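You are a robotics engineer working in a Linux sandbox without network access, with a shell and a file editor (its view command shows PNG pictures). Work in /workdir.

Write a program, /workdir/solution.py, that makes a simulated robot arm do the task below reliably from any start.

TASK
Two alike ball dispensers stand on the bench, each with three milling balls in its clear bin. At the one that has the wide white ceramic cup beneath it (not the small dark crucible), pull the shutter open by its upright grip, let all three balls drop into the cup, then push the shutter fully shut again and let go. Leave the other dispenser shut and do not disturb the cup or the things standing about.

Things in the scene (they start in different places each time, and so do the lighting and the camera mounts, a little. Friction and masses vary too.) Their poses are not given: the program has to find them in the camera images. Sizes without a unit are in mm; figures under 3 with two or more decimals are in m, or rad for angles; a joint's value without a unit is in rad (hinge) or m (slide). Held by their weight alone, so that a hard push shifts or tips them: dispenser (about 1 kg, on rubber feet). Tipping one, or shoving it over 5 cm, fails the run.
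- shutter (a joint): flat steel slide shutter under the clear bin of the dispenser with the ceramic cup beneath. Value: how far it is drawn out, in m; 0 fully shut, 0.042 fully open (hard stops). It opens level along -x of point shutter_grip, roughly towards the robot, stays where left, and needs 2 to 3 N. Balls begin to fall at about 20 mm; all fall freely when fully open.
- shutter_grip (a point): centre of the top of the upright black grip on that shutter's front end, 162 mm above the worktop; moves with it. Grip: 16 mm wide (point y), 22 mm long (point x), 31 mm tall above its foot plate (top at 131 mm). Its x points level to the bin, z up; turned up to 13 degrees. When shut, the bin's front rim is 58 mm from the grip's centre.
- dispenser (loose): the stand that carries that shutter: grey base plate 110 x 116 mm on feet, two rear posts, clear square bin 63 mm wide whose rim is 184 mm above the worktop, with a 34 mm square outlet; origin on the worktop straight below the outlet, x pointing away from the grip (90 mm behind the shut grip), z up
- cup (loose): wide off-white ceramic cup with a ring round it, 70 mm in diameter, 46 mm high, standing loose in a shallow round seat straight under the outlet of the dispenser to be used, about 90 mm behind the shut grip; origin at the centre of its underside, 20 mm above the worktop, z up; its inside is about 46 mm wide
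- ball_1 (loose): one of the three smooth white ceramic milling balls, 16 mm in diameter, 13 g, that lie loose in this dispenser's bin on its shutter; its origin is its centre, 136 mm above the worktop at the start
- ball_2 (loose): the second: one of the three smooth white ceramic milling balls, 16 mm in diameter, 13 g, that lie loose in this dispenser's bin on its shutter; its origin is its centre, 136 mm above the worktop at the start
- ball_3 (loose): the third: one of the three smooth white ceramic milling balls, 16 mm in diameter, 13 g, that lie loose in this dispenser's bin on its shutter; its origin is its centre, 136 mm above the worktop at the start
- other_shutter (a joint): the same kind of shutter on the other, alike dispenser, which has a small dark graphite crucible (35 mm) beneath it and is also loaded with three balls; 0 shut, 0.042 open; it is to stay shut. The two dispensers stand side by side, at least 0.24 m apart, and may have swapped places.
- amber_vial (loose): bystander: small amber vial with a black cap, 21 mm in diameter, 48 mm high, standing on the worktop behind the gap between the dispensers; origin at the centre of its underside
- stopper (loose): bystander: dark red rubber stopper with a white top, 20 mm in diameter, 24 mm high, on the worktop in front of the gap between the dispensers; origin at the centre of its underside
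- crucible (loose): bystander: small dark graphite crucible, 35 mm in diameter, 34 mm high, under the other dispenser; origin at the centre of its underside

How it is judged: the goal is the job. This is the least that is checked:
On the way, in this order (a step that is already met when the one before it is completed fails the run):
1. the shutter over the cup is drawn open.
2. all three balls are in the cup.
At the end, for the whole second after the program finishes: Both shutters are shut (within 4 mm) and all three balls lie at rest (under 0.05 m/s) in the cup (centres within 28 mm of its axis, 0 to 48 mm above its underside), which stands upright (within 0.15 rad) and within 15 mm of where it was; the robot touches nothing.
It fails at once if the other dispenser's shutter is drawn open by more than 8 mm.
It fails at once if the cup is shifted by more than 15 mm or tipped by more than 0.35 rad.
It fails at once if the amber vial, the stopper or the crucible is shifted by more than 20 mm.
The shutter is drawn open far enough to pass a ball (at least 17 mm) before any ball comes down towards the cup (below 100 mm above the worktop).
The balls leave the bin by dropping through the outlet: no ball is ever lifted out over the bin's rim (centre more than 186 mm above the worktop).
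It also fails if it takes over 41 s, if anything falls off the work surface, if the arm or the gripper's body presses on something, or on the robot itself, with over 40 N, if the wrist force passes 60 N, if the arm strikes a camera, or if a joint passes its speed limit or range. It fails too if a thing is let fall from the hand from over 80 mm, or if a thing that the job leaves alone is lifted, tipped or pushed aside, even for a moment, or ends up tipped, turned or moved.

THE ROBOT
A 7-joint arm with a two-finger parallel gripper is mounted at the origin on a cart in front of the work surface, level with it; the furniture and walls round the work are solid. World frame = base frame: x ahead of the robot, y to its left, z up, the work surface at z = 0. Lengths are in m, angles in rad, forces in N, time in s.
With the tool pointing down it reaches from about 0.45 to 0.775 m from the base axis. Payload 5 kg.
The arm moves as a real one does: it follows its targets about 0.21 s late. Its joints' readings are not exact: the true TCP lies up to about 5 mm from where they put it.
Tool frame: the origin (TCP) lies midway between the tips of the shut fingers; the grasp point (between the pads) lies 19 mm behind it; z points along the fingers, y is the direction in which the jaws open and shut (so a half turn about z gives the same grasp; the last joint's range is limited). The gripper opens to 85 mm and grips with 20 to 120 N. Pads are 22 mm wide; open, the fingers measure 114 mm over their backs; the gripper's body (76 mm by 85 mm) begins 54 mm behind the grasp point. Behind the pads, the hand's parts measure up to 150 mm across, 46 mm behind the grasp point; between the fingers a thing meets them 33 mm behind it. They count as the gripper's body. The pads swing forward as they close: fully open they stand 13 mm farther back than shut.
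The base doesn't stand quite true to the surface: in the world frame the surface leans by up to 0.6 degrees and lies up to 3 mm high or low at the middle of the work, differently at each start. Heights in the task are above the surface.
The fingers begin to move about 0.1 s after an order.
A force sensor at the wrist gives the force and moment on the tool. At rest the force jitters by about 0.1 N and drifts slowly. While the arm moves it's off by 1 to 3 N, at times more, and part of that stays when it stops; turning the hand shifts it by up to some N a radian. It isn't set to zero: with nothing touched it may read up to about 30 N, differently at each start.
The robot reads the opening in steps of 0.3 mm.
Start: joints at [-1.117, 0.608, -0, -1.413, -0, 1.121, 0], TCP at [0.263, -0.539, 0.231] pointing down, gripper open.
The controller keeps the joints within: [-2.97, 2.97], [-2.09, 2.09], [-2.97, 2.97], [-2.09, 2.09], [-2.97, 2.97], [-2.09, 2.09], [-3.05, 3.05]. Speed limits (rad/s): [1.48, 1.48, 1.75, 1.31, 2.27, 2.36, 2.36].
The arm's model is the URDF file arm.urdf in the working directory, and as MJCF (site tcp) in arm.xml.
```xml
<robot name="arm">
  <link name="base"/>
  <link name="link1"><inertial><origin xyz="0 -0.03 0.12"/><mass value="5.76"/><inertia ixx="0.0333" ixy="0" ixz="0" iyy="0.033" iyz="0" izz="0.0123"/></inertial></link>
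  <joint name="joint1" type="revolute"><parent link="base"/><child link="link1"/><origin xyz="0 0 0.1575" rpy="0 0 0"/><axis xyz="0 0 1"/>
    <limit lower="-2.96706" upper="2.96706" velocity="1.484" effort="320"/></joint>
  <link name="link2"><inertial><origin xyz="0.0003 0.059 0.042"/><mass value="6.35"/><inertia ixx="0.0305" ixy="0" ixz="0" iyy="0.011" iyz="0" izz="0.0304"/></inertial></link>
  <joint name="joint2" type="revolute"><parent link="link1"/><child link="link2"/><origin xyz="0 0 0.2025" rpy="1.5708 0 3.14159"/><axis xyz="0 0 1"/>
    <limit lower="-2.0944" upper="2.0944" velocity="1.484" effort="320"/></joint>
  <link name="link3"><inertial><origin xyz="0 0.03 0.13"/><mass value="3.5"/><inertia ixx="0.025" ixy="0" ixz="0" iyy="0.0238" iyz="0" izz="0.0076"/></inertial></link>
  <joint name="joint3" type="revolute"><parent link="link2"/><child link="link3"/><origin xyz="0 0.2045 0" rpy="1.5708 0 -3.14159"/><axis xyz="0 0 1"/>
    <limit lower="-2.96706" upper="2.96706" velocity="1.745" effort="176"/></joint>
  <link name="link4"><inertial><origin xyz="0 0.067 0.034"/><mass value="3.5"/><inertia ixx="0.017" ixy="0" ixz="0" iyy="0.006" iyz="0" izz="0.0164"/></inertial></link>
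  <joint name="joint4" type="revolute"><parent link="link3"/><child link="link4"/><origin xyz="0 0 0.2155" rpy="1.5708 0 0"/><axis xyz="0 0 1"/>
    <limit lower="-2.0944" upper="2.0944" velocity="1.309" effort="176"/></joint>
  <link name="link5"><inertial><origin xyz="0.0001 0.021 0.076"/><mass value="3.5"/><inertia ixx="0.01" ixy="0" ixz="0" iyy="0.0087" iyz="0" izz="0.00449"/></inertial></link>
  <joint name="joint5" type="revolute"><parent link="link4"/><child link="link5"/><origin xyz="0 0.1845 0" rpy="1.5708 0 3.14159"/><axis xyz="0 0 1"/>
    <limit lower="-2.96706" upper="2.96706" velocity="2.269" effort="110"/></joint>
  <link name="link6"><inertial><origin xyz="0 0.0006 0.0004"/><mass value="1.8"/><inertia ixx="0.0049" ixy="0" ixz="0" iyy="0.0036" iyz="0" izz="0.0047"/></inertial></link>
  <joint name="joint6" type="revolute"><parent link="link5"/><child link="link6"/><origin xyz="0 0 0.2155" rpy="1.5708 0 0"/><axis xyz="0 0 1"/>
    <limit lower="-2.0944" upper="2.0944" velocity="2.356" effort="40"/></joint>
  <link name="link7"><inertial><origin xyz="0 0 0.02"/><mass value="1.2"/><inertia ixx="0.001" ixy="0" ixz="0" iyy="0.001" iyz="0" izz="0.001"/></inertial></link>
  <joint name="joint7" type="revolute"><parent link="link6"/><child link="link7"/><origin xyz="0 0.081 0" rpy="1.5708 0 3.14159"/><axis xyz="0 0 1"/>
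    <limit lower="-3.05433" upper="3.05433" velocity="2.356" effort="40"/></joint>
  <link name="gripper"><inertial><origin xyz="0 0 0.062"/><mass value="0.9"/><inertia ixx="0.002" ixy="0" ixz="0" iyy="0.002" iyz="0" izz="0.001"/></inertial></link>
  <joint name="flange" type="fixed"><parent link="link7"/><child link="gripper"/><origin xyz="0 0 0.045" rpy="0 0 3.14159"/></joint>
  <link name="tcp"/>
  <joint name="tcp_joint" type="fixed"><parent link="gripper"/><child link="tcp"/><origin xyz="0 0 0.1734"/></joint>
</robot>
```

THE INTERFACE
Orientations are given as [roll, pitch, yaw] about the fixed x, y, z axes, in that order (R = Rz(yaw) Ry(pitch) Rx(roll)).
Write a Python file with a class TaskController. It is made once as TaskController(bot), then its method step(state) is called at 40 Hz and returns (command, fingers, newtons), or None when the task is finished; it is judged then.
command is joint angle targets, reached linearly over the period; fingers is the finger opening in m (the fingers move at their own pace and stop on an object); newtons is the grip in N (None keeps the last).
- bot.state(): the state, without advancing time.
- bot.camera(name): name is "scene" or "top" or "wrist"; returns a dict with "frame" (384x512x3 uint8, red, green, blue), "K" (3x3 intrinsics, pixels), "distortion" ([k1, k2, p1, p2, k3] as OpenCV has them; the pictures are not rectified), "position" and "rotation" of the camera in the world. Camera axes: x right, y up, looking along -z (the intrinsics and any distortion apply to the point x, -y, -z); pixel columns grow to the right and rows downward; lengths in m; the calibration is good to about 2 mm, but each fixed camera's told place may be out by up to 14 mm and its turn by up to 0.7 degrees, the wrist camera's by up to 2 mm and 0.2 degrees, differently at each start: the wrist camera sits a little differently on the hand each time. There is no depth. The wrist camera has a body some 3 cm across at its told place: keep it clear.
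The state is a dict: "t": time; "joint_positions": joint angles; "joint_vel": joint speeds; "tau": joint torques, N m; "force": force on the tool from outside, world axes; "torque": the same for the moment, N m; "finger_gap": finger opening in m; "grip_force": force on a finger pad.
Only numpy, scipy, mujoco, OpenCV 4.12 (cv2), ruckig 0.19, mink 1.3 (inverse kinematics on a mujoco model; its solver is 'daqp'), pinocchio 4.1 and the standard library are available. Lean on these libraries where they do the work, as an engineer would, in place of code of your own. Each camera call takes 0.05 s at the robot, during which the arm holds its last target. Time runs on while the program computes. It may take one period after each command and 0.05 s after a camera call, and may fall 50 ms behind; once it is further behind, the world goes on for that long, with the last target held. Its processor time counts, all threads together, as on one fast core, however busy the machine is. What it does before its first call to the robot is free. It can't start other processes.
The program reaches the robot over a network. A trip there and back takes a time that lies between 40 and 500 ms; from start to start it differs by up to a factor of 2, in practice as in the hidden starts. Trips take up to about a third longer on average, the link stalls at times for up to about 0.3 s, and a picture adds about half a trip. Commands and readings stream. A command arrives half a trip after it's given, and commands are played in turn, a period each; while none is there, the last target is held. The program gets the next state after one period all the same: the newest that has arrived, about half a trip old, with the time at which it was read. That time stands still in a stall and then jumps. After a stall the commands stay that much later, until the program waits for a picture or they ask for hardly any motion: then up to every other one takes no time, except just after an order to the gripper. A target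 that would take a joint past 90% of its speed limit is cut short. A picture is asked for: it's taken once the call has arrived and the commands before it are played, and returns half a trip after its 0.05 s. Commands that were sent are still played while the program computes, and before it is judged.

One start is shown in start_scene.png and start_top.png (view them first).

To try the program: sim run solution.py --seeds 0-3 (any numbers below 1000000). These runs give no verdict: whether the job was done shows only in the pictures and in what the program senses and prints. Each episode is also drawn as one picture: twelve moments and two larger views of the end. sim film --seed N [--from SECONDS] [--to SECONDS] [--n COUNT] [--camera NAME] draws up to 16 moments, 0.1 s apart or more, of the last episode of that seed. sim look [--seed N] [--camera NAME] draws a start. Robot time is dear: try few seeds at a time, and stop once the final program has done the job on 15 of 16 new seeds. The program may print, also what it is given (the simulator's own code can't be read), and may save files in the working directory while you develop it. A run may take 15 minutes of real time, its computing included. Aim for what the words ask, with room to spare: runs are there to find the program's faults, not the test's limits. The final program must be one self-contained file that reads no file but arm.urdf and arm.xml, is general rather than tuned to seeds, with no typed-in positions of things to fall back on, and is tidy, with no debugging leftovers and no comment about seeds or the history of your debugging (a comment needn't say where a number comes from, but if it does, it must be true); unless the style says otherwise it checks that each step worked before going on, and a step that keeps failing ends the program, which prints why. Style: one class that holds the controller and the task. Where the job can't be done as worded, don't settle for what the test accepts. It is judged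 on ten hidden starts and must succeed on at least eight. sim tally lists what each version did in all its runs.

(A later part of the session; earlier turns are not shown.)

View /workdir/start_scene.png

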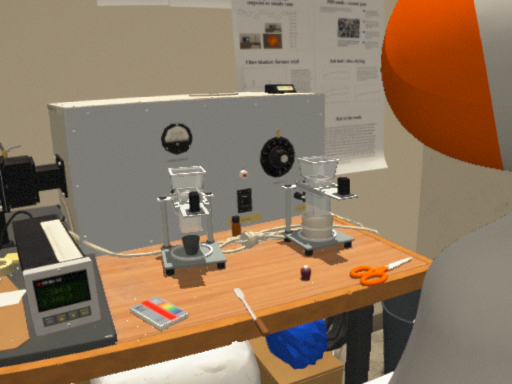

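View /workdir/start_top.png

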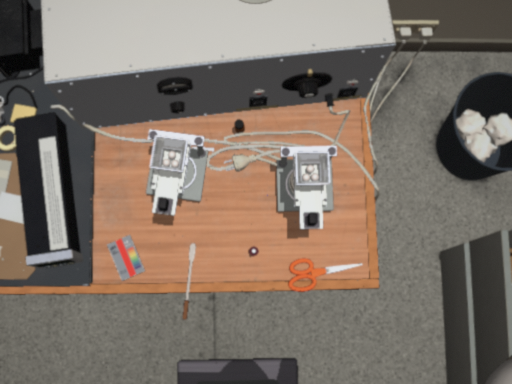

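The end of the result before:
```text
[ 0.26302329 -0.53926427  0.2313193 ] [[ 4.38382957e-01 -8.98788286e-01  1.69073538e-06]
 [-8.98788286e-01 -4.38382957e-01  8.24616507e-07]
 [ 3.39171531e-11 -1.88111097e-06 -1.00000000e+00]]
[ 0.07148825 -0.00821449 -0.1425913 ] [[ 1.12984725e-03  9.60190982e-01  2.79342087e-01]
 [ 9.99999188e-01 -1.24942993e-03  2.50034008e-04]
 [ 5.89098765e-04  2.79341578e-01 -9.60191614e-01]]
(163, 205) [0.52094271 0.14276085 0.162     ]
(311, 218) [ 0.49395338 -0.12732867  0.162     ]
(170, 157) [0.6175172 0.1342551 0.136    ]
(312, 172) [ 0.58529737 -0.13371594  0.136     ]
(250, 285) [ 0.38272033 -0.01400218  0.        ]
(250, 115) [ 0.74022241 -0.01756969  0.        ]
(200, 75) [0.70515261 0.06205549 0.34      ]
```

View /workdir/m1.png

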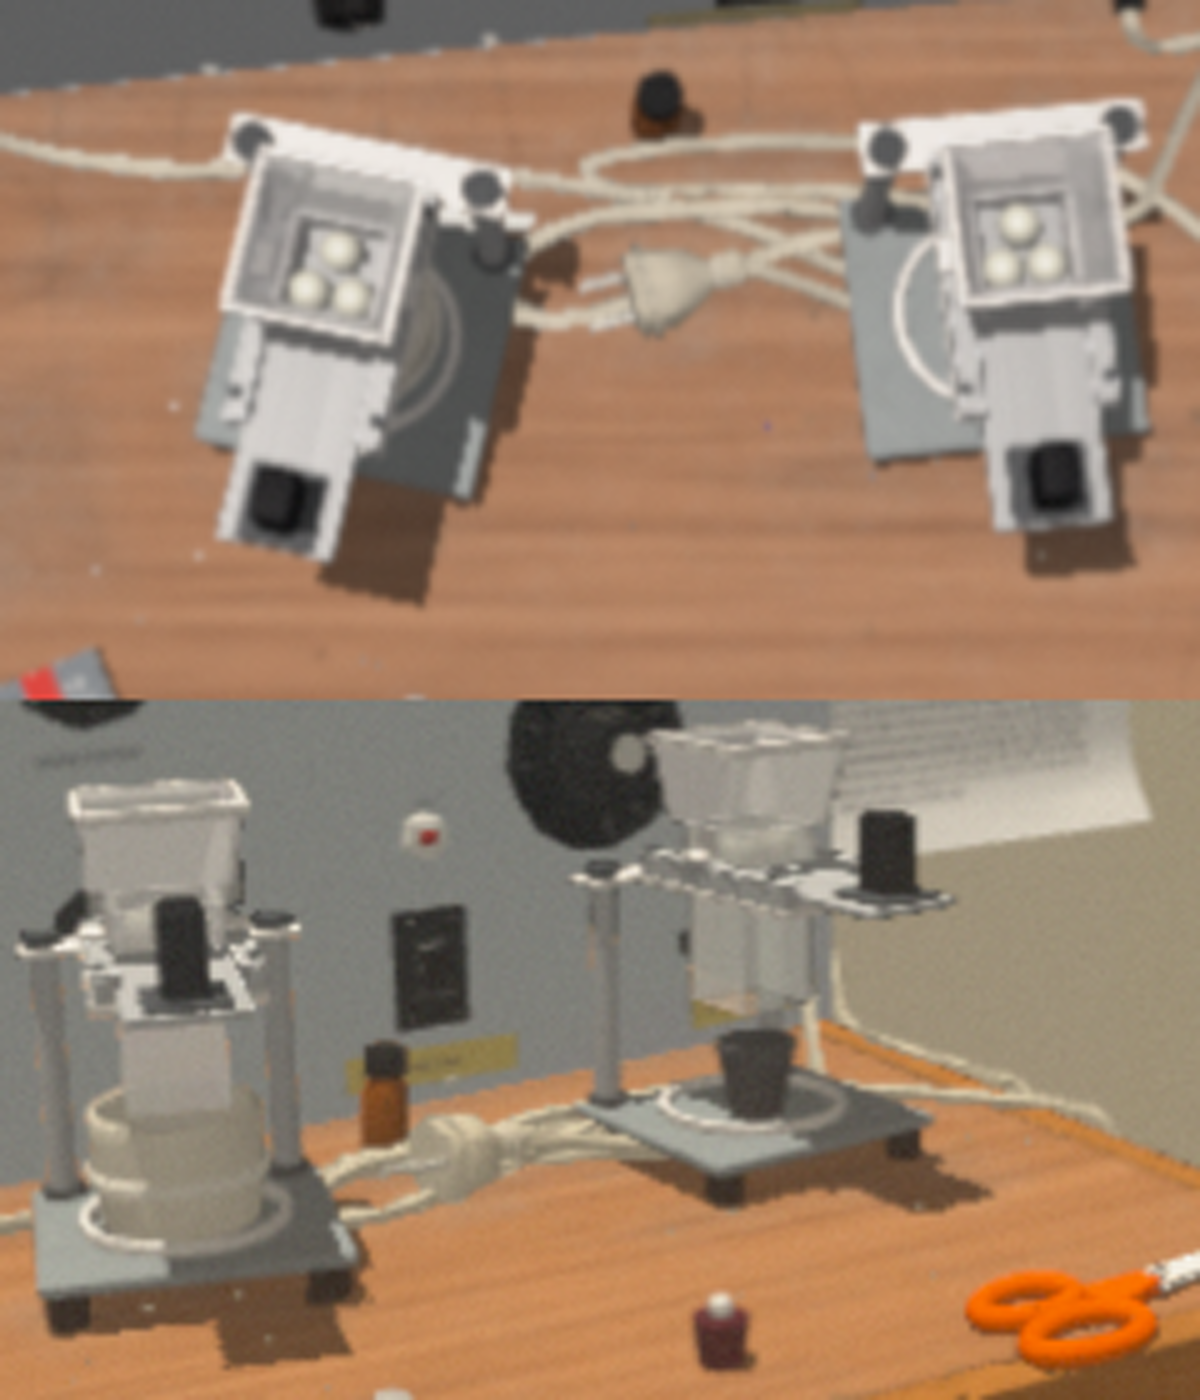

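```bash
cd /workdir; mkdir -p data; cat > probe2.py <<'E'
import numpy as np, cv2, pickle, mujoco, mink, time, os
from ruckig import Ruckig, InputParameter, Trajectory
from scipy.spatial.transform import Rotation as Rot
DT=.025
def tool(yaw,pitch=0): return Rot.from_euler('xyz',[np.pi,-pitch,yaw]).as_matrix()
def back(c,uv,z):
    x=cv2.undistortPoints(np.array([[uv]],float),c['K'],c['distortion'])[0,0]
    r=Rot.from_euler('xyz',c['rotation']).apply([x[0],-x[1],-1]);return c['position']+r*(z-c['position'][2])/r[2]
class TaskController:
    def __init__(s,bot):
        s.bot=bot; s.m=mujoco.MjModel.from_xml_path('arm.xml'); s.cfg=mink.Configuration(s.m)
        s.ft=mink.FrameTask('tcp','site',1,1); s.lim=[mink.ConfigurationLimit(s.m)]
        s.st=bot.state(); s.q=s.st['joint_positions'].copy(); s.f=.085; s.g=s.run(); s.log=[]
    def step(s,st):
        s.st=st
        try: next(s.g)
        except StopIteration: return None
        return s.q,s.f,20
    def fk(s,q):
        s.cfg.update(q); return s.cfg.get_transform_frame_to_world('tcp','site').as_matrix()
    def ik(s,p,R):
        q=s.q.copy(); q[0]=np.arctan2(p[1],p[0]); q[2]=q[4]=0
        s.cfg.update(q); s.ft.set_target(mink.SE3.from_rotation_and_translation(mink.SO3.from_matrix(R),np.array(p)))
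        for i in range(30):
            s.cfg.integrate_inplace(mink.solve_ik(s.cfg,[s.ft],1,'daqp',1e-3,limits=s.lim),1)
            if np.linalg.norm(s.ft.compute_error(s.cfg))<1e-5: break
        else: print('ik fail',p)
        return s.cfg.q
    def move(s,p,R):
        i=InputParameter(7); i.current_position=s.q; i.target_position=s.ik(p,R); i.max_velocity=[.9]*7; i.max_acceleration=[2.5]*7;i.max_jerk=[12]*7
        T=Trajectory(7); Ruckig(7).calculate(i,T)
        for t in np.arange(DT,T.duration+DT,DT):
            s.q=np.array(T.at_time(min(t,T.duration))[0]); yield
        for k in range(60):
            if abs(s.st['joint_positions']-s.q).max()<5e-4: break
            yield
        print('settle',k,s.st['t'],abs(s.st['joint_positions']-s.q).max(),s.st['force'].round(2))
    def cam(s,n):
        c=s.bot.camera(n); c['T']=s.fk(s.st['joint_positions']); c['name']=n; c['gap']=s.st['finger_gap']; s.log.append(c)
        if n=='wrist':
            T=c['T'];print(T[:3,:3].T@(c['position']-T[:3,3]),Rot.from_matrix(T[:3,:3].T@Rot.from_euler('xyz',c['rotation']).as_matrix()).as_rotvec())
        return c
    def run(s):
        c=s.cam('top'); s.cam('scene'); s.cam('wrist')
        g=cv2.cvtColor(c['frame'],cv2.COLOR_RGB2GRAY)
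        n,l,stt,cen=cv2.connectedComponentsWithStats((g<45).astype(np.uint8))
        G=[]
        for k in range(1,n):
            p=back(c,cen[k],.155)
            if 70<stt[k,4]<350 and .43<p[0]<.58 and abs(p[1])<.22: G.append(p)
        G.sort(key=lambda p:p[1]); print(G)
        yield from s.move([.3,-.45,.32],tool(-1.))
        for p in G[:2]:
            yield from s.move([p[0]+.03,p[1],.27],tool(0,.28)); s.cam('wrist')
            yield from s.move([p[0]+.03,p[1]*.3,.27],tool(0,.28)); s.cam('wrist')
            yield from s.move([p[0],p[1],.205],tool(0)); s.cam('wrist')
            s.f=.04
            for k in range(40): yield
            s.cam('wrist'); s.cam('scene'); s.cam('top')
            s.f=.085
            yield from s.move([p[0],p[1],.26],tool(0)); s.cam('wrist')
        pickle.dump(s.log,open(f'data/a{len(os.listdir("data"))}.pkl','wb'))
E
sim run probe2.py --seeds 1; python3 - <<'E'
import pickle,cv2,numpy as np
L=pickle.load(open('/workdir/data/a0.pkl','rb'))
ims=[c['frame'][...,::-1] for c in L[3:]][:12]
cv2.imwrite('/workdir/m1.png',np.vstack([np.hstack(ims[i:i+3]) for i in range(0,12,3)]))
E
```

View /workdir/m1.png

```text
seed 1: ran (19.71 s)
  peaks (forces smoothed over 0.04 s; joint_speed as a share of its limit): {'wrist_N': 2.53, 'joint_speed': 0.6}
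  printed:
    [ 0.07149088 -0.00821336 -0.14259388] [2.0710856  2.06857862 0.29539129]
    [array([ 0.47384455, -0.17637065,  0.155     ]), array([0.48429102, 0.15634243, 0.155     ])]
    settle 21 1.8167 0.0004036796413874333 [ 1.   -5.36 -2.55]
    settle 22 3.525 0.00040010564104320245 [ 0.9  -4.27 -2.13]
    [ 0.07150171 -0.00837778 -0.14258739] [2.07157656 2.06825816 0.2952791 ]
    settle 22 5.25 0.0004420392188313055 [ 1.   -4.38 -2.18]
    [ 0.07146271 -0.00825434 -0.14260415] [2.0710182  2.06863569 0.29532352]
    settle 22 6.8833 0.00044036845203926367 [ 1.47 -4.02 -2.39]
    [ 0.07149339 -0.00811966 -0.14252109] [2.0710749  2.06830901 0.29568535]
    [ 0.07149154 -0.0082144  -0.14259338] [2.07109325 2.06856728 0.29538452]
    settle 21 9.7667 0.00046074008947383227 [ 1.51 -4.28 -2.13]
    [ 0.07149356 -0.00821801 -0.14272064] [2.07111318 2.06861614 0.29537048]
    settle 22 11.975 0.00041318131925127677 [ 0.98 -4.64 -2.34]
    [ 0.07146332 -0.00826117 -0.1426202 ] [2.07114055 2.06871982 0.29529181]
    settle 21 13.7167 0.0004784443974559377 [ 0.96 -4.35 -2.2 ]
    [ 0.07146429 -0.00818141 -0.14260391] [2.07120361 2.0685275  0.29543578]
    settle 21 15.3 0.00043570962480482534 [ 1.17 -4.43 -2.66]
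    [ 0.07149811 -0.00830096 -0.14252201] [2.07082178 2.06851753 0.29560254]
    [ 0.07149087 -0.00821612 -0.14259235] [2.07109668 2.06856993 0.29539121]
    settle 22 18.2083 0.00037917124806896574 [ 1.28 -4.33 -2.63]
    [ 0.07149557 -0.00820362 -0.14270329] [2.0710923  2.06862056 0.29535824]
seed 1 drawn, picture: /workdir/pics/film_2_1.png
1 run
```

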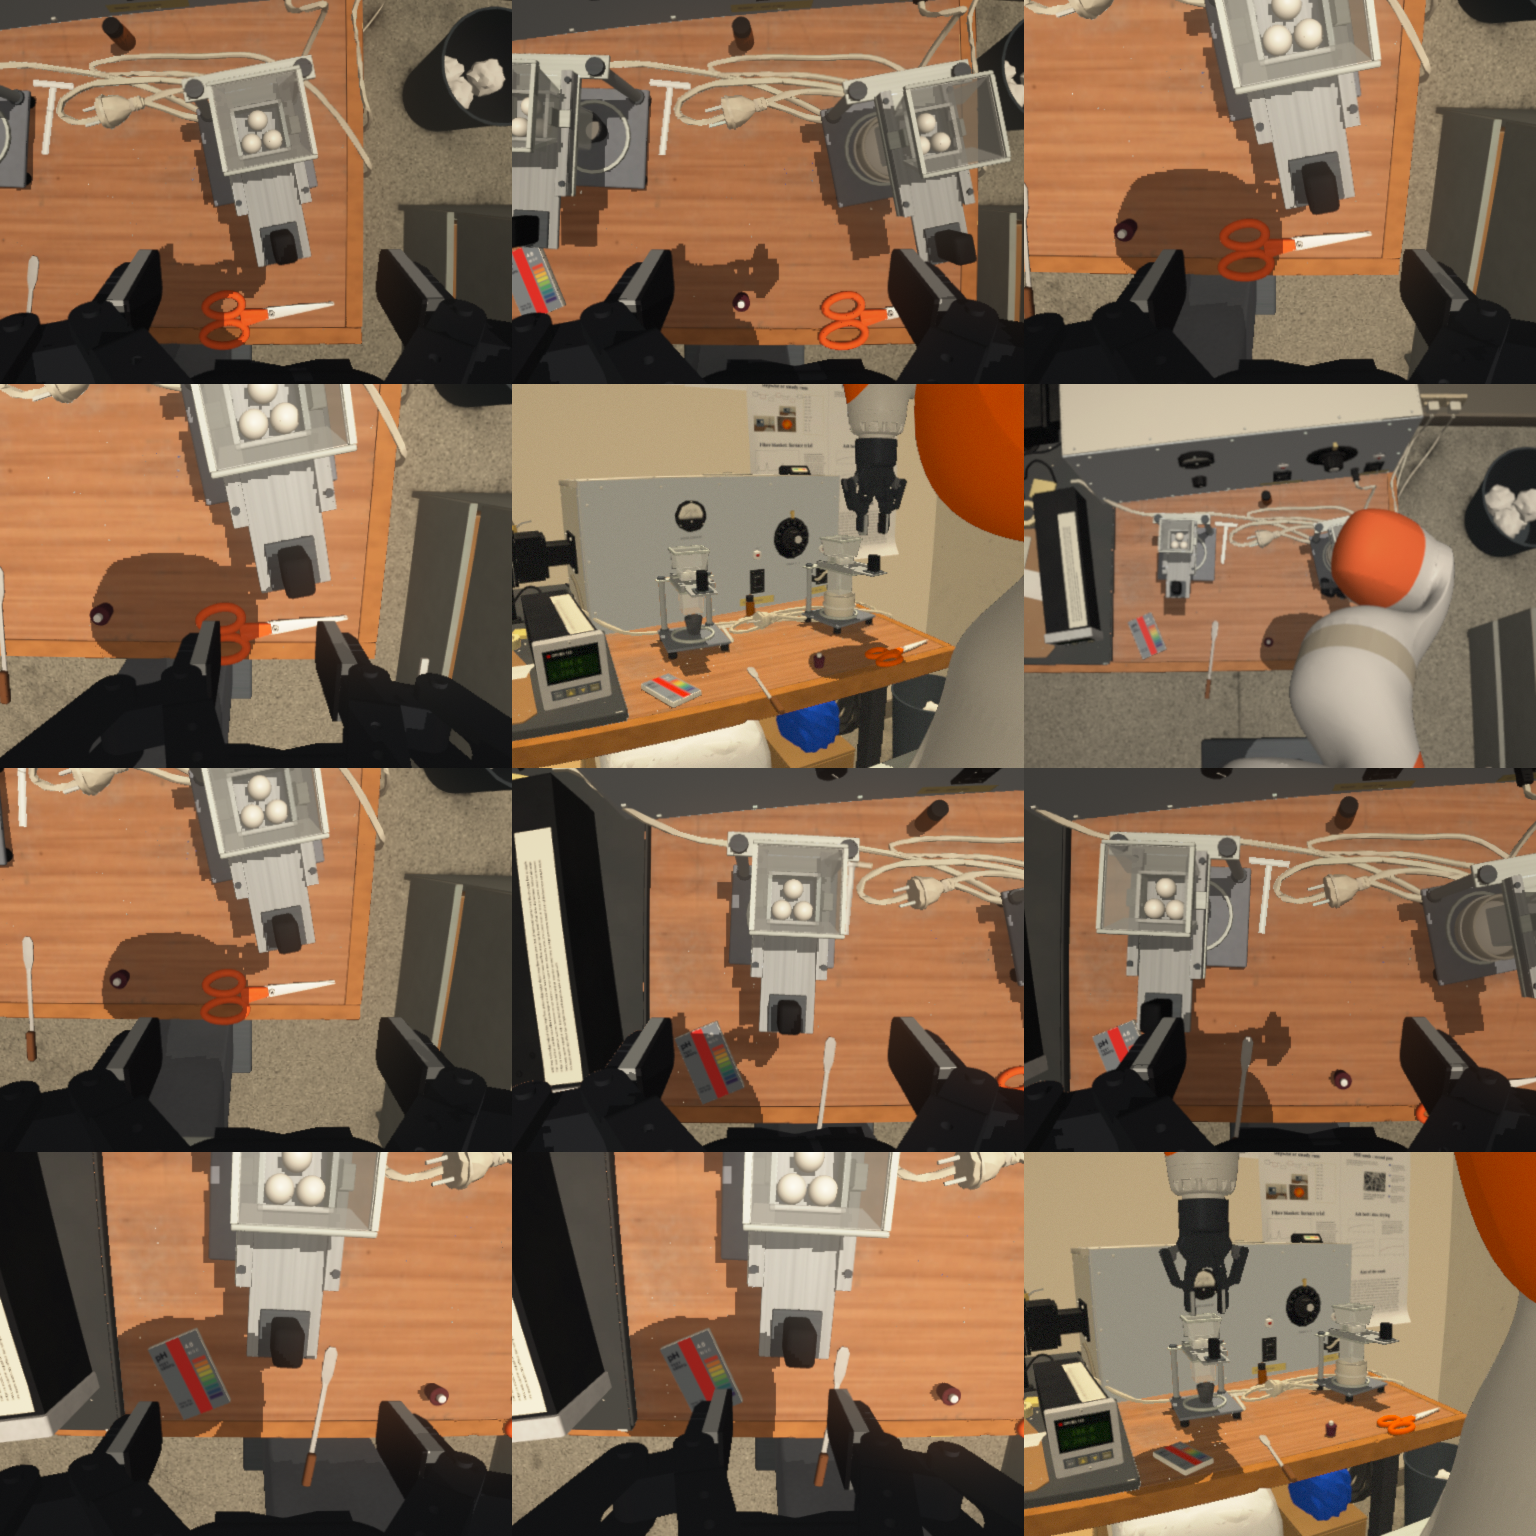

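```bash
cd /workdir; python3 - <<'E'
import pickle,cv2,numpy as np
L=pickle.load(open('/workdir/data/a0.pkl','rb'))
z=lambda im,s:cv2.resize(im[...,::-1],None,fx=s,fy=s,interpolation=cv2.INTER_CUBIC)
a=z(L[10]['frame'][45:285,190:380],4); b=z(L[13]['frame'][0:240,200:390],4)
c=z(L[13]['frame'][215:335,100:480],4)
cv2.imwrite('m1.png',np.vstack([np.hstack([a,b]),(255*(c/255)**.6).astype(np.uint8)]))
print(L[13]['gap'],L[13]['K'],L[13]['distortion'])
E
```

View /workdir/m1.png

View /workdir/pics/film_2_1.png

```text
0.039904 [[369.97406409   0.         250.51123829]
 [  0.         369.97406409 186.24186652]
 [  0.           0.           1.        ]] [-0.06216547  0.          0.          0.          0.        ]
```

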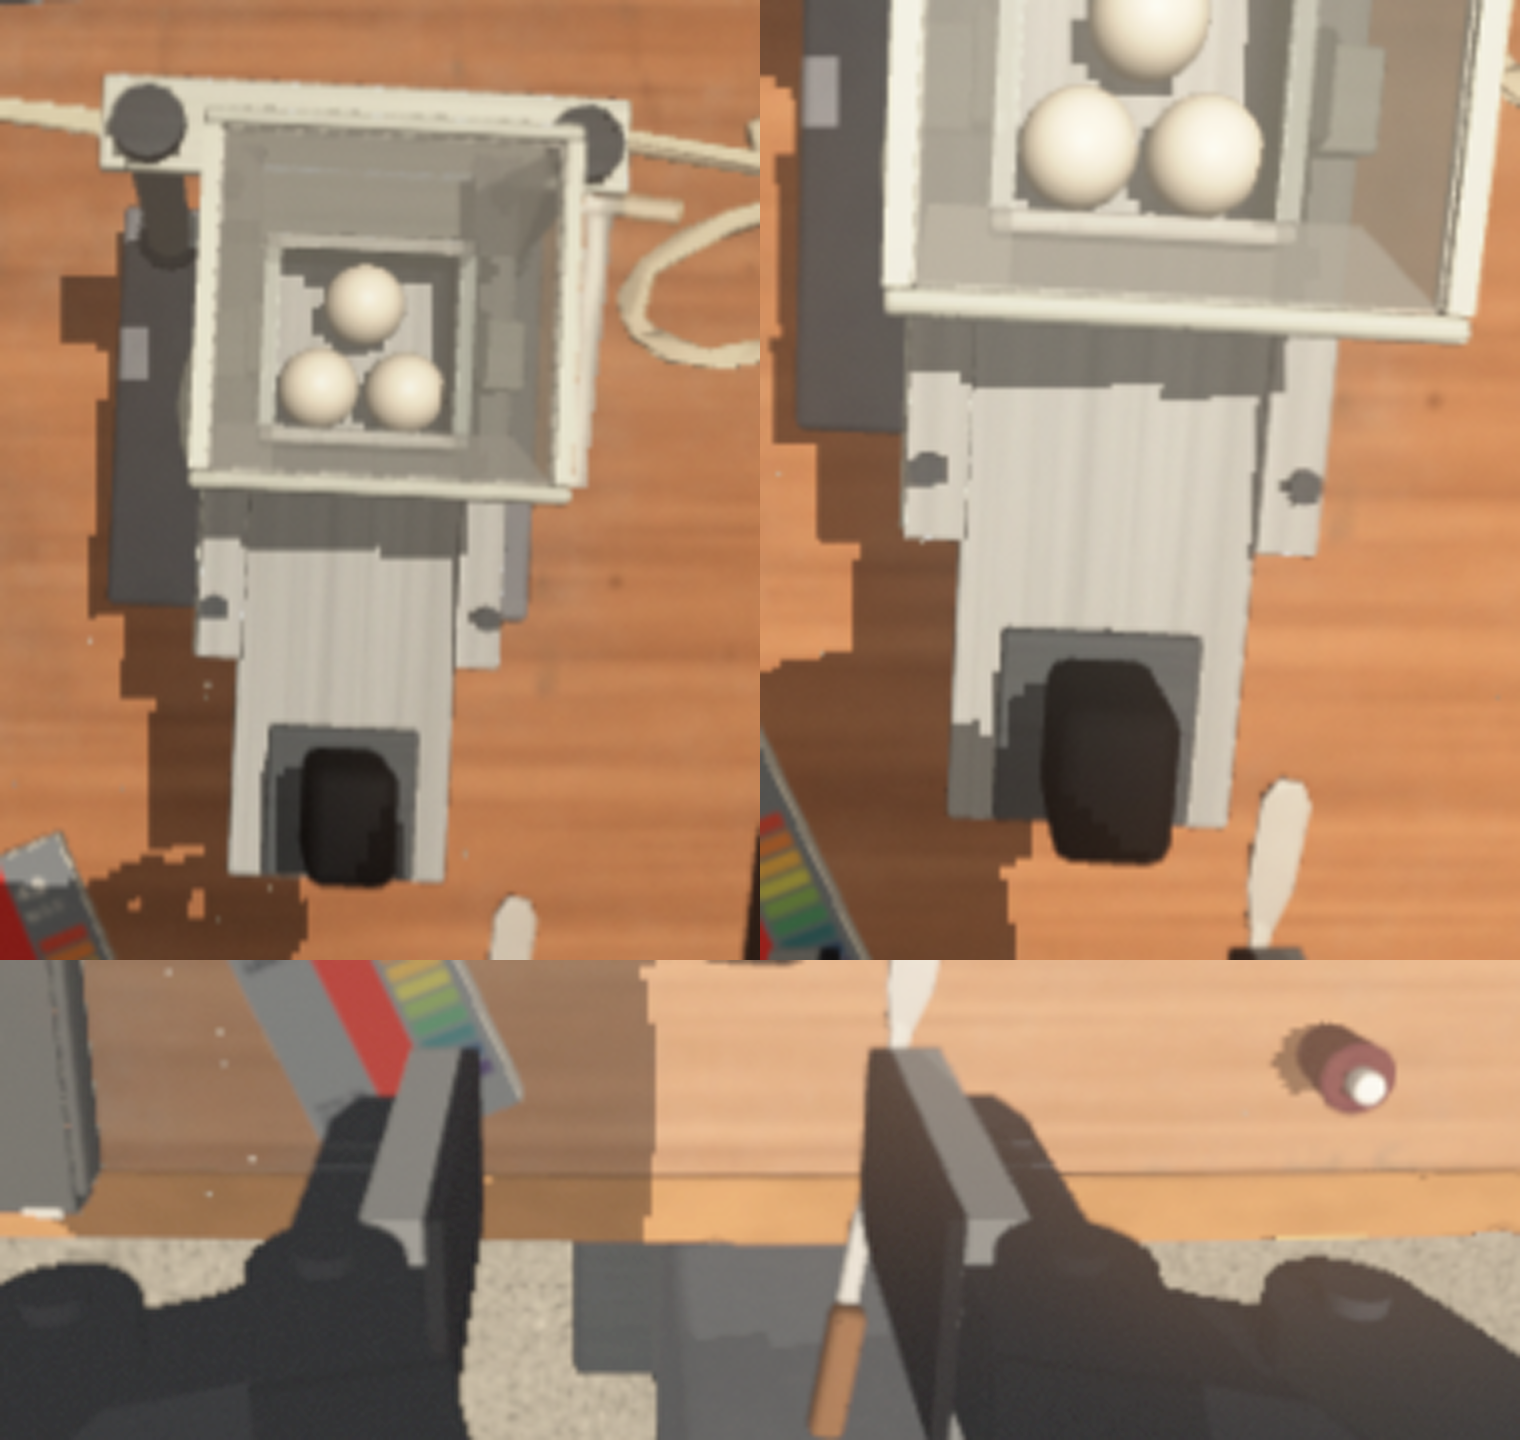

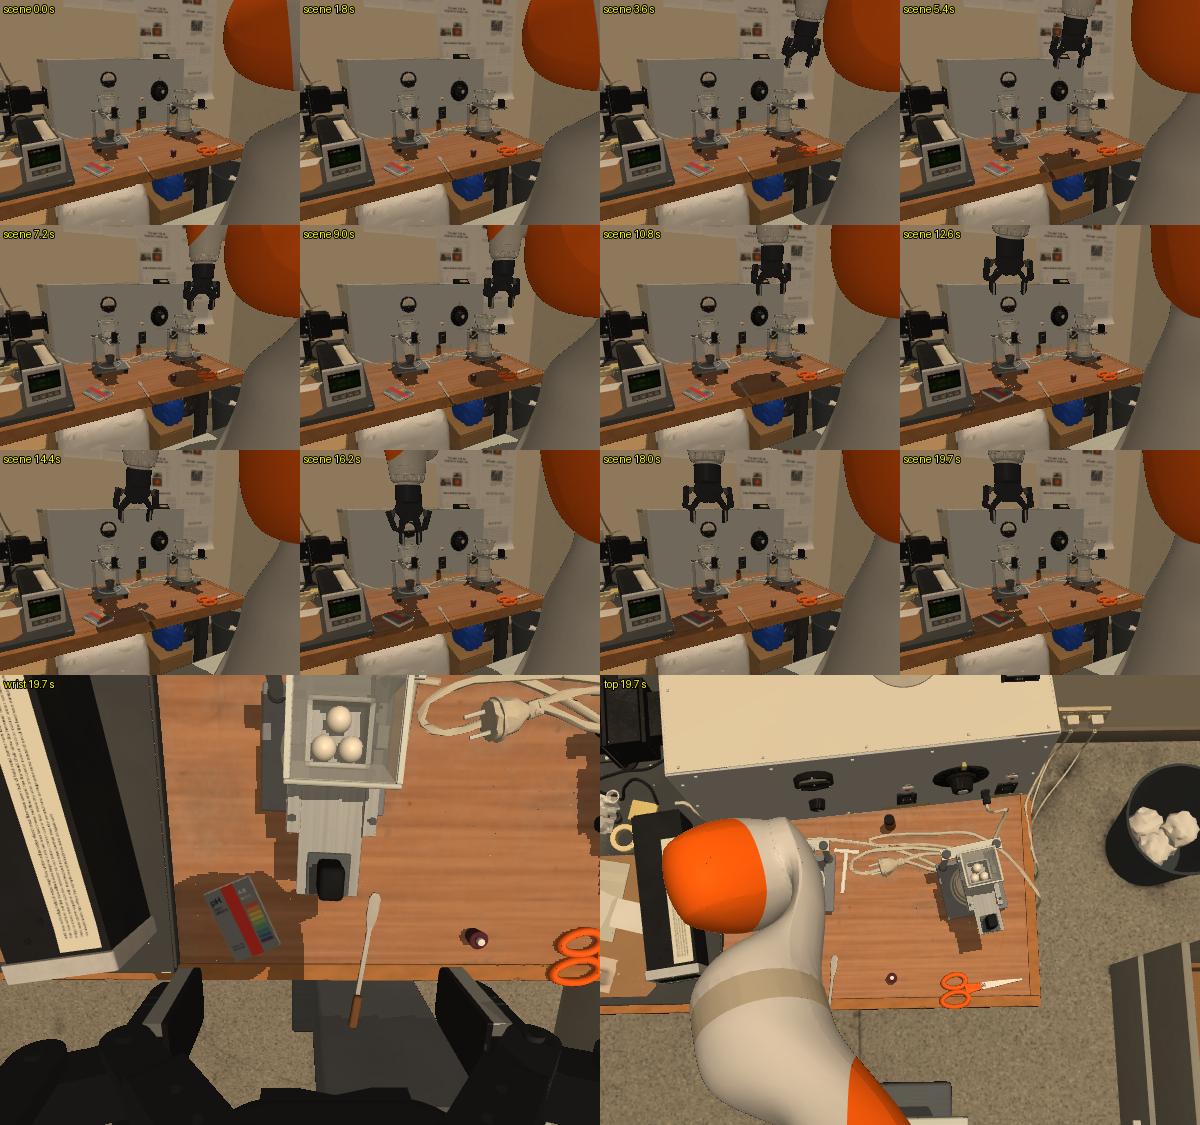

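```bash
cd /workdir; cat > tri.py <<'E'
import pickle,cv2,numpy as np
from scipy.spatial.transform import Rotation as Rot
np.set_printoptions(precision=1,suppress=True)
L=pickle.load(open('/workdir/data/a0.pkl','rb'))
def ray(c,uv):
    x=cv2.undistortPoints(np.array([[uv]],float),c['K'],c['distortion'])[0,0]
    r=Rot.from_euler('xyz',c['rotation']).apply([x[0],-x[1],-1]);return c['position'],r/np.linalg.norm(r)
A=lambda X,Y:ray(L[10],((X+.5)/4-.5+190,(Y+.5)/4-.5+45))
B=lambda X,Y:ray(L[13],((X-760+.5)/4-.5+200,(Y+.5)/4-.5))
C=lambda X,Y:ray(L[13],((X+.5)/4-.5+100,(Y-960+.5)/4-.5+215))
def tri(*rs):
    M=sum(np.eye(3)-np.outer(d,d) for o,d in rs);b=sum((np.eye(3)-np.outer(d,d))@o for o,d in rs);return np.linalg.solve(M,b)
at=lambda r,z:r[0]+r[1]*(z-r[0][2])/r[1][2]
P=dict(rimFL=tri(A(190,486),B(885,311)),rimFR=tri(A(570,502),B(1469,344)),shL=tri(A(229,874),B(948,817)),shR=tri(A(443,882),B(1227,828)),
railL=tri(A(195,656),B(902,538)),railR=tri(A(499,667),B(1317,556)),ftL=tri(A(270,724),B(1002,627)),ftR=tri(A(419,730),B(1202,636)),b1=tri(A(318,387),B(1080,146)),b2=tri(A(404,392),B(1205,154)))
for k,v in P.items(): print(k,v*1000)
zr=(P['rimFL'][2]+P['rimFR'][2])/2; dz=P['b1'][2]-.136
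P.update(rimBL=at(A(206,106),zr),rimBR=at(A(586,125),zr),capL=at(A(148,122),.137+dz),capR=at(A(590,143),.137+dz),barL=at(A(104,74),.134+dz),barR=at(A(630,100),.134+dz),barFL=at(A(100,166),.134+dz),gripF=at(A(348,886),.162+dz),gripB=at(A(348,747),.131+dz))
o=(P['rimBL']+P['rimBR']+P['rimFL']+P['rimFR'])/4;e=o-(P['shL']+P['shR'])/2;yaw=np.arctan2(e[1],e[0]);o[2]=dz;print(yaw,o*1000)
for k,v in P.items(): print(k,Rot.from_euler('z',-yaw).apply(v-o)*1000)
T=L[13]['T']
for X,Y in ((478,1049),(870,1049),(413,1049),(940,1049),(484,1185),(862,1185),(425,1219),(967,1219),(360,1219),(1030,1219)):
    o,d=C(X,Y);o=T[:3,:3].T@(o-T[:3,3]);d=T[:3,:3].T@d
    x=-.011 if Y==1185 else .011
    print(X,Y,1000*(o+d*(x-o[0])/d[0]))
E
python3 tri.py
```

```text
rimFL [556.6 173.7 172.2]
rimFR [553.4 112.  189.4]
shL [480.3 167.2 127.8]
shR [479.5 124.1 131. ]
railL [524.8 173.9 132.2]
railR [523.3 114.7 139.6]
ftL [511.  159.  129.6]
ftR [510.2 129.4 132.1]
b1 [575.2 151.1 162.2]
b2 [575.5 134.7 152.1]
-0.04374849220208627 [586.7 141.   26.2]
rimFL [-31.5  31.4 145.9]
rimFR [-31.9 -30.4 163.2]
shL [-107.4   21.6  101.5]
shR [-106.3  -21.6  104.8]
railL [-63.3  30.2 105.9]
railR [-62.1 -29.  113.3]
ftL [-76.4  14.7 103.4]
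ftR [-75.9 -15.  105.9]
b1 [-11.9   9.6 136. ]
b2 [-10.9  -6.8 125.9]
rimBL [ 31.7  31.4 154.6]
rimBR [ 31.7 -32.3 154.6]
capL [ 33.8  42.3 137. ]
capR [ 33.8 -37.  137. ]
barL [ 43.2  50.9 134. ]
barR [ 43.  -44.7 134. ]
barFL [ 26.3  50.8 134. ]
gripF [-95.7   2.4 162. ]
gripB [-76.9   1.1 131. ]
478 1049 [ 11.  -20.7  -6.9]
870 1049 [11.  18.4 -6.9]
413 1049 [ 11.  -27.2  -7. ]
940 1049 [11.  25.4 -6.9]
484 1185 [-11.  -21.6   5.3]
862 1185 [-11.   20.8   5.3]
425 1219 [ 11.  -22.2 -39.6]
967 1219 [ 11.   20.4 -39.6]
360 1219 [ 11.  -27.4 -39.6]
1030 1219 [ 11.   25.4 -39.7]
```

```bash
cd /workdir; cat > calib.py <<'E'
import pickle,cv2,numpy as np
from scipy.spatial.transform import Rotation as Rot
from scipy.ndimage import map_coordinates
from scipy.optimize import least_squares
np.set_printoptions(precision=2,suppress=True)
L=pickle.load(open('/workdir/data/a0.pkl','rb'))
def proj(c,P):
    q=(P-c['position'])@Rot.from_euler('xyz',c['rotation']).as_matrix();x=q[:,:2]*[1,-1]/-q[:,2:]
    x=x*(1+c['distortion'][0]*(x**2).sum(1,keepdims=True));return x*c['K'][0,0]+c['K'][:2,2]
D0=dict(ro=31.5,ri=28.5,rz=183,sw=21.5,sx=-107,sz=128,aw=29.5,ax=-62.5,az=132,fw=15,fx=-76,bx=43,bw=48,bz=134,bf=26)
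def model(d):
    g=type('D',(),d);E=[]
    def seg(a,b,z,n=8):  # bright on the left
        for t in (np.arange(n)+.5)/n:
            v=np.subtract(b,a);E.append([*(a+t*v),z,*(v/np.linalg.norm(v))])
    for r,sg in((g.ro,1),(g.ri,-1)):
        for a,b in(((r,-26),(r,26)),((26,r),(-26,r)),((-r,26),(-r,-26)),((-26,-r),(26,-r))): seg(*((a,b)[::sg]),g.rz)
    seg((-66,g.sw),(-104,g.sw),g.sz);seg((-104,-g.sw),(-66,-g.sw),g.sz)
    seg((g.sx,21),(g.sx,15),g.sz,3);seg((g.sx,-15),(g.sx,-21),g.sz,3)
    seg((-42,g.aw),(-61,g.aw),g.az,5);seg((-61,-g.aw),(-42,-g.aw),g.az,5)
    seg((g.ax,29),(g.ax,23),g.az,3);seg((g.ax,-23),(g.ax,-29),g.az,3)
    seg((-100,g.fw),(-78,g.fw),131,5);seg((-78,-g.fw),(-100,-g.fw),131,5);seg((g.fx,14),(g.fx,-14),131,6)
    seg((g.bx,-46),(g.bx,46),g.bz,12);seg((42,g.bw),(28,g.bw),g.bz,4);seg((28,-g.bw),(42,-g.bw),g.bz,4)
    E=np.array(E);return E[:,:3]/1e3,np.c_[-E[:,4],E[:,3],0*E[:,0]]
W=lambda p,P:Rot.from_euler('z',p[3]).apply(P)+p[:3]
views=[(0,i) for i in(3,4,5,9)]+[(1,i) for i in(10,11,12,16)]
x=np.r_[.5,0,0,0,.5867,.141,0,-.044,list(D0.values())]
def at(c,uv,z):
    x=cv2.undistortPoints(np.array([[uv]],float),c['K'],c['distortion'])[0,0]
    r=Rot.from_euler('xyz',c['rotation']).apply([x[0],-x[1],-1]);return c['position']+r*(z-c['position'][2])/r[2]
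a,b=at(L[3],(220,177),.183),at(L[3],(318,156),.183);e=a-b;yaw=np.arctan2(-e[0],e[1]);x[:4]=[*((a+b)[:2]/2+.0315*np.array([np.cos(yaw),np.sin(yaw)])),0,yaw]
for it,R in enumerate((6,5,4,3,3,2,2,2)):
    P,N=model(dict(zip(D0,x[8:])));obs=[]
    for k,i in views:
        c=L[i];p=x[4*k:4*k+4];u=proj(c,W(p,P));n=proj(c,W(p,P+N*1e-3))-u;t=proj(c,W(p,P+np.cross(N,[0,0,1])*1e-3))-u
        m=np.c_[-t[:,1],t[:,0]];m*=np.sign((m*n).sum(1))[:,None];m/=np.linalg.norm(m,axis=1,keepdims=True)
        s=np.arange(-R,R+.1,.25);B=cv2.GaussianBlur(c['frame'][...,2].astype(np.float32),(0,0),.7)
        f=lambda s:map_coordinates(B,(u[:,None]+s[None,:,None]*m[:,None])[...,::-1].transpose(2,0,1),order=1,cval=np.nan)
        G=np.nan_to_num(f(s+.5)-f(s-.5));j=G.argmax(1);ok=(G.max(1)>8)&(j>0)&(j<len(s)-1)
        obs.append((u+s[j,None]*m,m,ok))
    def res(x):
        P,N=model(dict(zip(D0,x[8:])))
        return np.concatenate([((proj(L[i],W(x[4*k:4*k+4],P))-o)*m).sum(1)[ok] for (k,i),(o,m,ok) in zip(views,obs)]+[(x[8:]-list(D0.values()))*(.3 if it>2 else 30)])
    r=least_squares(res,x,loss='cauchy',f_scale=.5,x_scale='jac');x=r.x;print(x[:8]*1e3,np.median(abs(r.fun)),len(r.fun))
print(dict(zip(D0,x[8:].round(1).tolist())))
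ims=[]
for k,i in (views[0],views[1],views[4],views[6]):
    im=cv2.resize(L[i]['frame'][:290,:,::-1],None,fx=3,fy=3,interpolation=cv2.INTER_CUBIC)
    u=proj(L[i],W(x[4*k:4*k+4],model(dict(zip(D0,x[8:])))[0]))*3+1
    for v in u: cv2.circle(im,tuple(np.round(v).astype(int)),2,(0,0,255),-1)
    x0=int(np.clip(u[:,0].mean()-300,0,936));ims.append(im[:,x0:x0+600])
cv2.imwrite('m1.png',np.vstack([np.hstack(ims[:2]),np.hstack(ims[2:])]))
E
python3 calib.py
```

View /workdir/m1.png

```text
[ 575.77 -175.61    1.46  191.67  586.45  140.84    2.93  -46.42] 0.4596403965444388 817
[ 575.74 -175.66    1.34  190.59  586.43  140.9     2.81  -46.3 ] 0.4566892310590364 813
[ 575.73 -175.67    1.32  190.35  586.43  140.9     2.8   -46.45] 0.4895973113680413 804
[ 575.7  -175.66   -0.85  191.56  586.38  140.89    0.73  -46.49] 0.3919268793734101 795
[ 575.72 -175.62   -1.12  192.2   586.41  140.87    0.45  -46.62] 0.43641664487698784 797
[ 575.74 -175.63   -0.93  192.09  586.42  140.88    0.65  -46.76] 0.46034918895308197 782
[ 575.74 -175.63   -1.12  192.08  586.42  140.88    0.45  -46.58] 0.46468404882171344 782
[ 575.75 -175.63   -0.93  192.05  586.42  140.89    0.65  -46.64] 0.4665642726184286 783
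{'ro': 31.5, 'ri': 28.6, 'rz': 185.4, 'sw': 21.9, 'sx': -106.5, 'sz': 129.1, 'aw': 30.2, 'ax': -62.5, 'az': 134.0, 'fw': 15.4, 'fx': -75.5, 'bx': 42.9, 'bw': 47.7, 'bz': 134.1, 'bf': 26.0}
```

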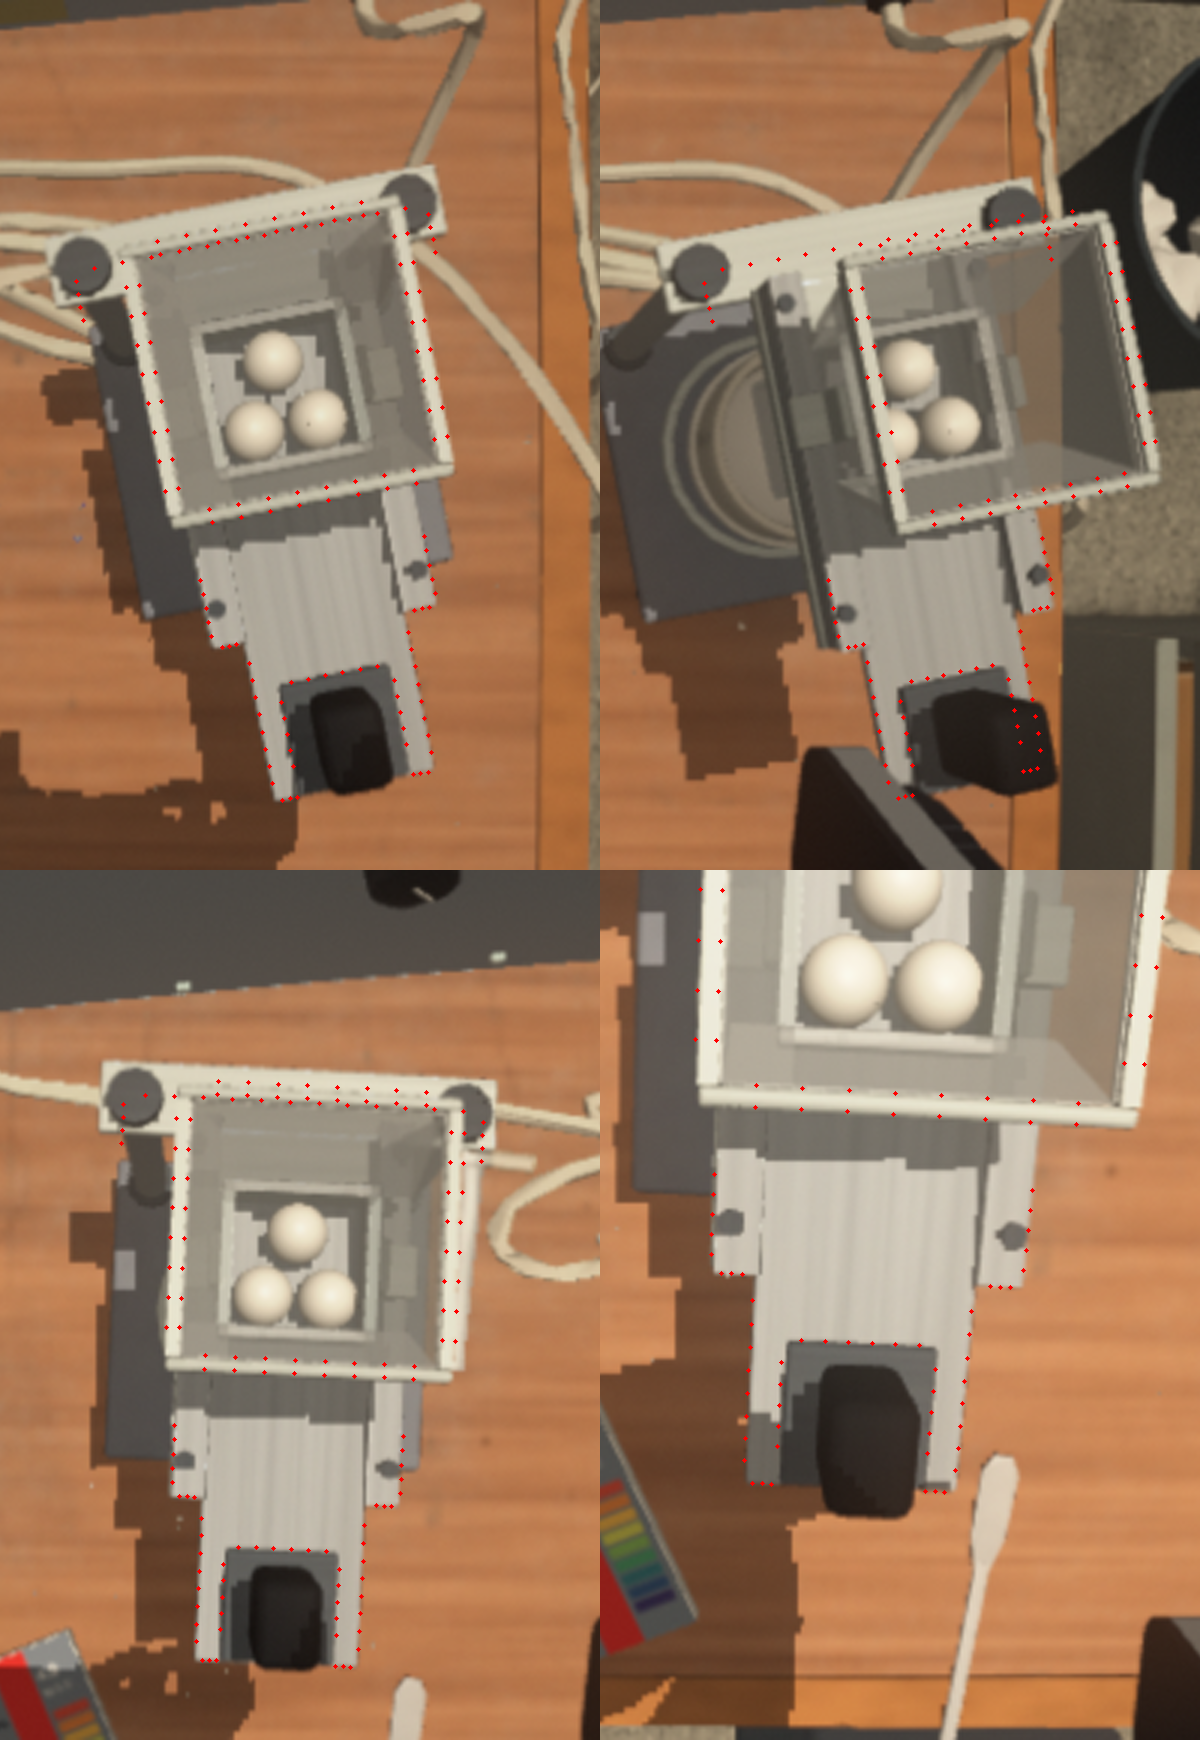

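```bash
cd /workdir; sed -i 's/bx=43,bw=48,bz=134/bx=50,bw=52,bz=128/; s/seg((42,g.bw),(28,g.bw),g.bz,4);seg((28,-g.bw),(42,-g.bw),g.bz,4)/seg((48,g.bw),(34,g.bw),g.bz,4);seg((34,-g.bw),(48,-g.bw),g.bz,4)/; s/(.3 if it>2 else 30)/(.3 if it>0 else 30)/; s/(6,5,4,3,3,2,2,2)/(6,6,6,5,4,3,3,2,2,2)/' calib.py; python3 calib.py | tail -2
```

View /workdir/m1.png

```text
[ 575.69 -175.59   -1.12  192.94  586.41  140.93    0.45  -45.95] 0.4663132745170483 837
{'ro': 31.4, 'ri': 28.6, 'rz': 185.7, 'sw': 21.9, 'sx': -106.5, 'sz': 129.4, 'aw': 30.1, 'ax': -62.5, 'az': 134.3, 'fw': 15.4, 'fx': -75.5, 'bx': 56.1, 'bw': 55.1, 'bz': 122.1, 'bf': 26.0}
```

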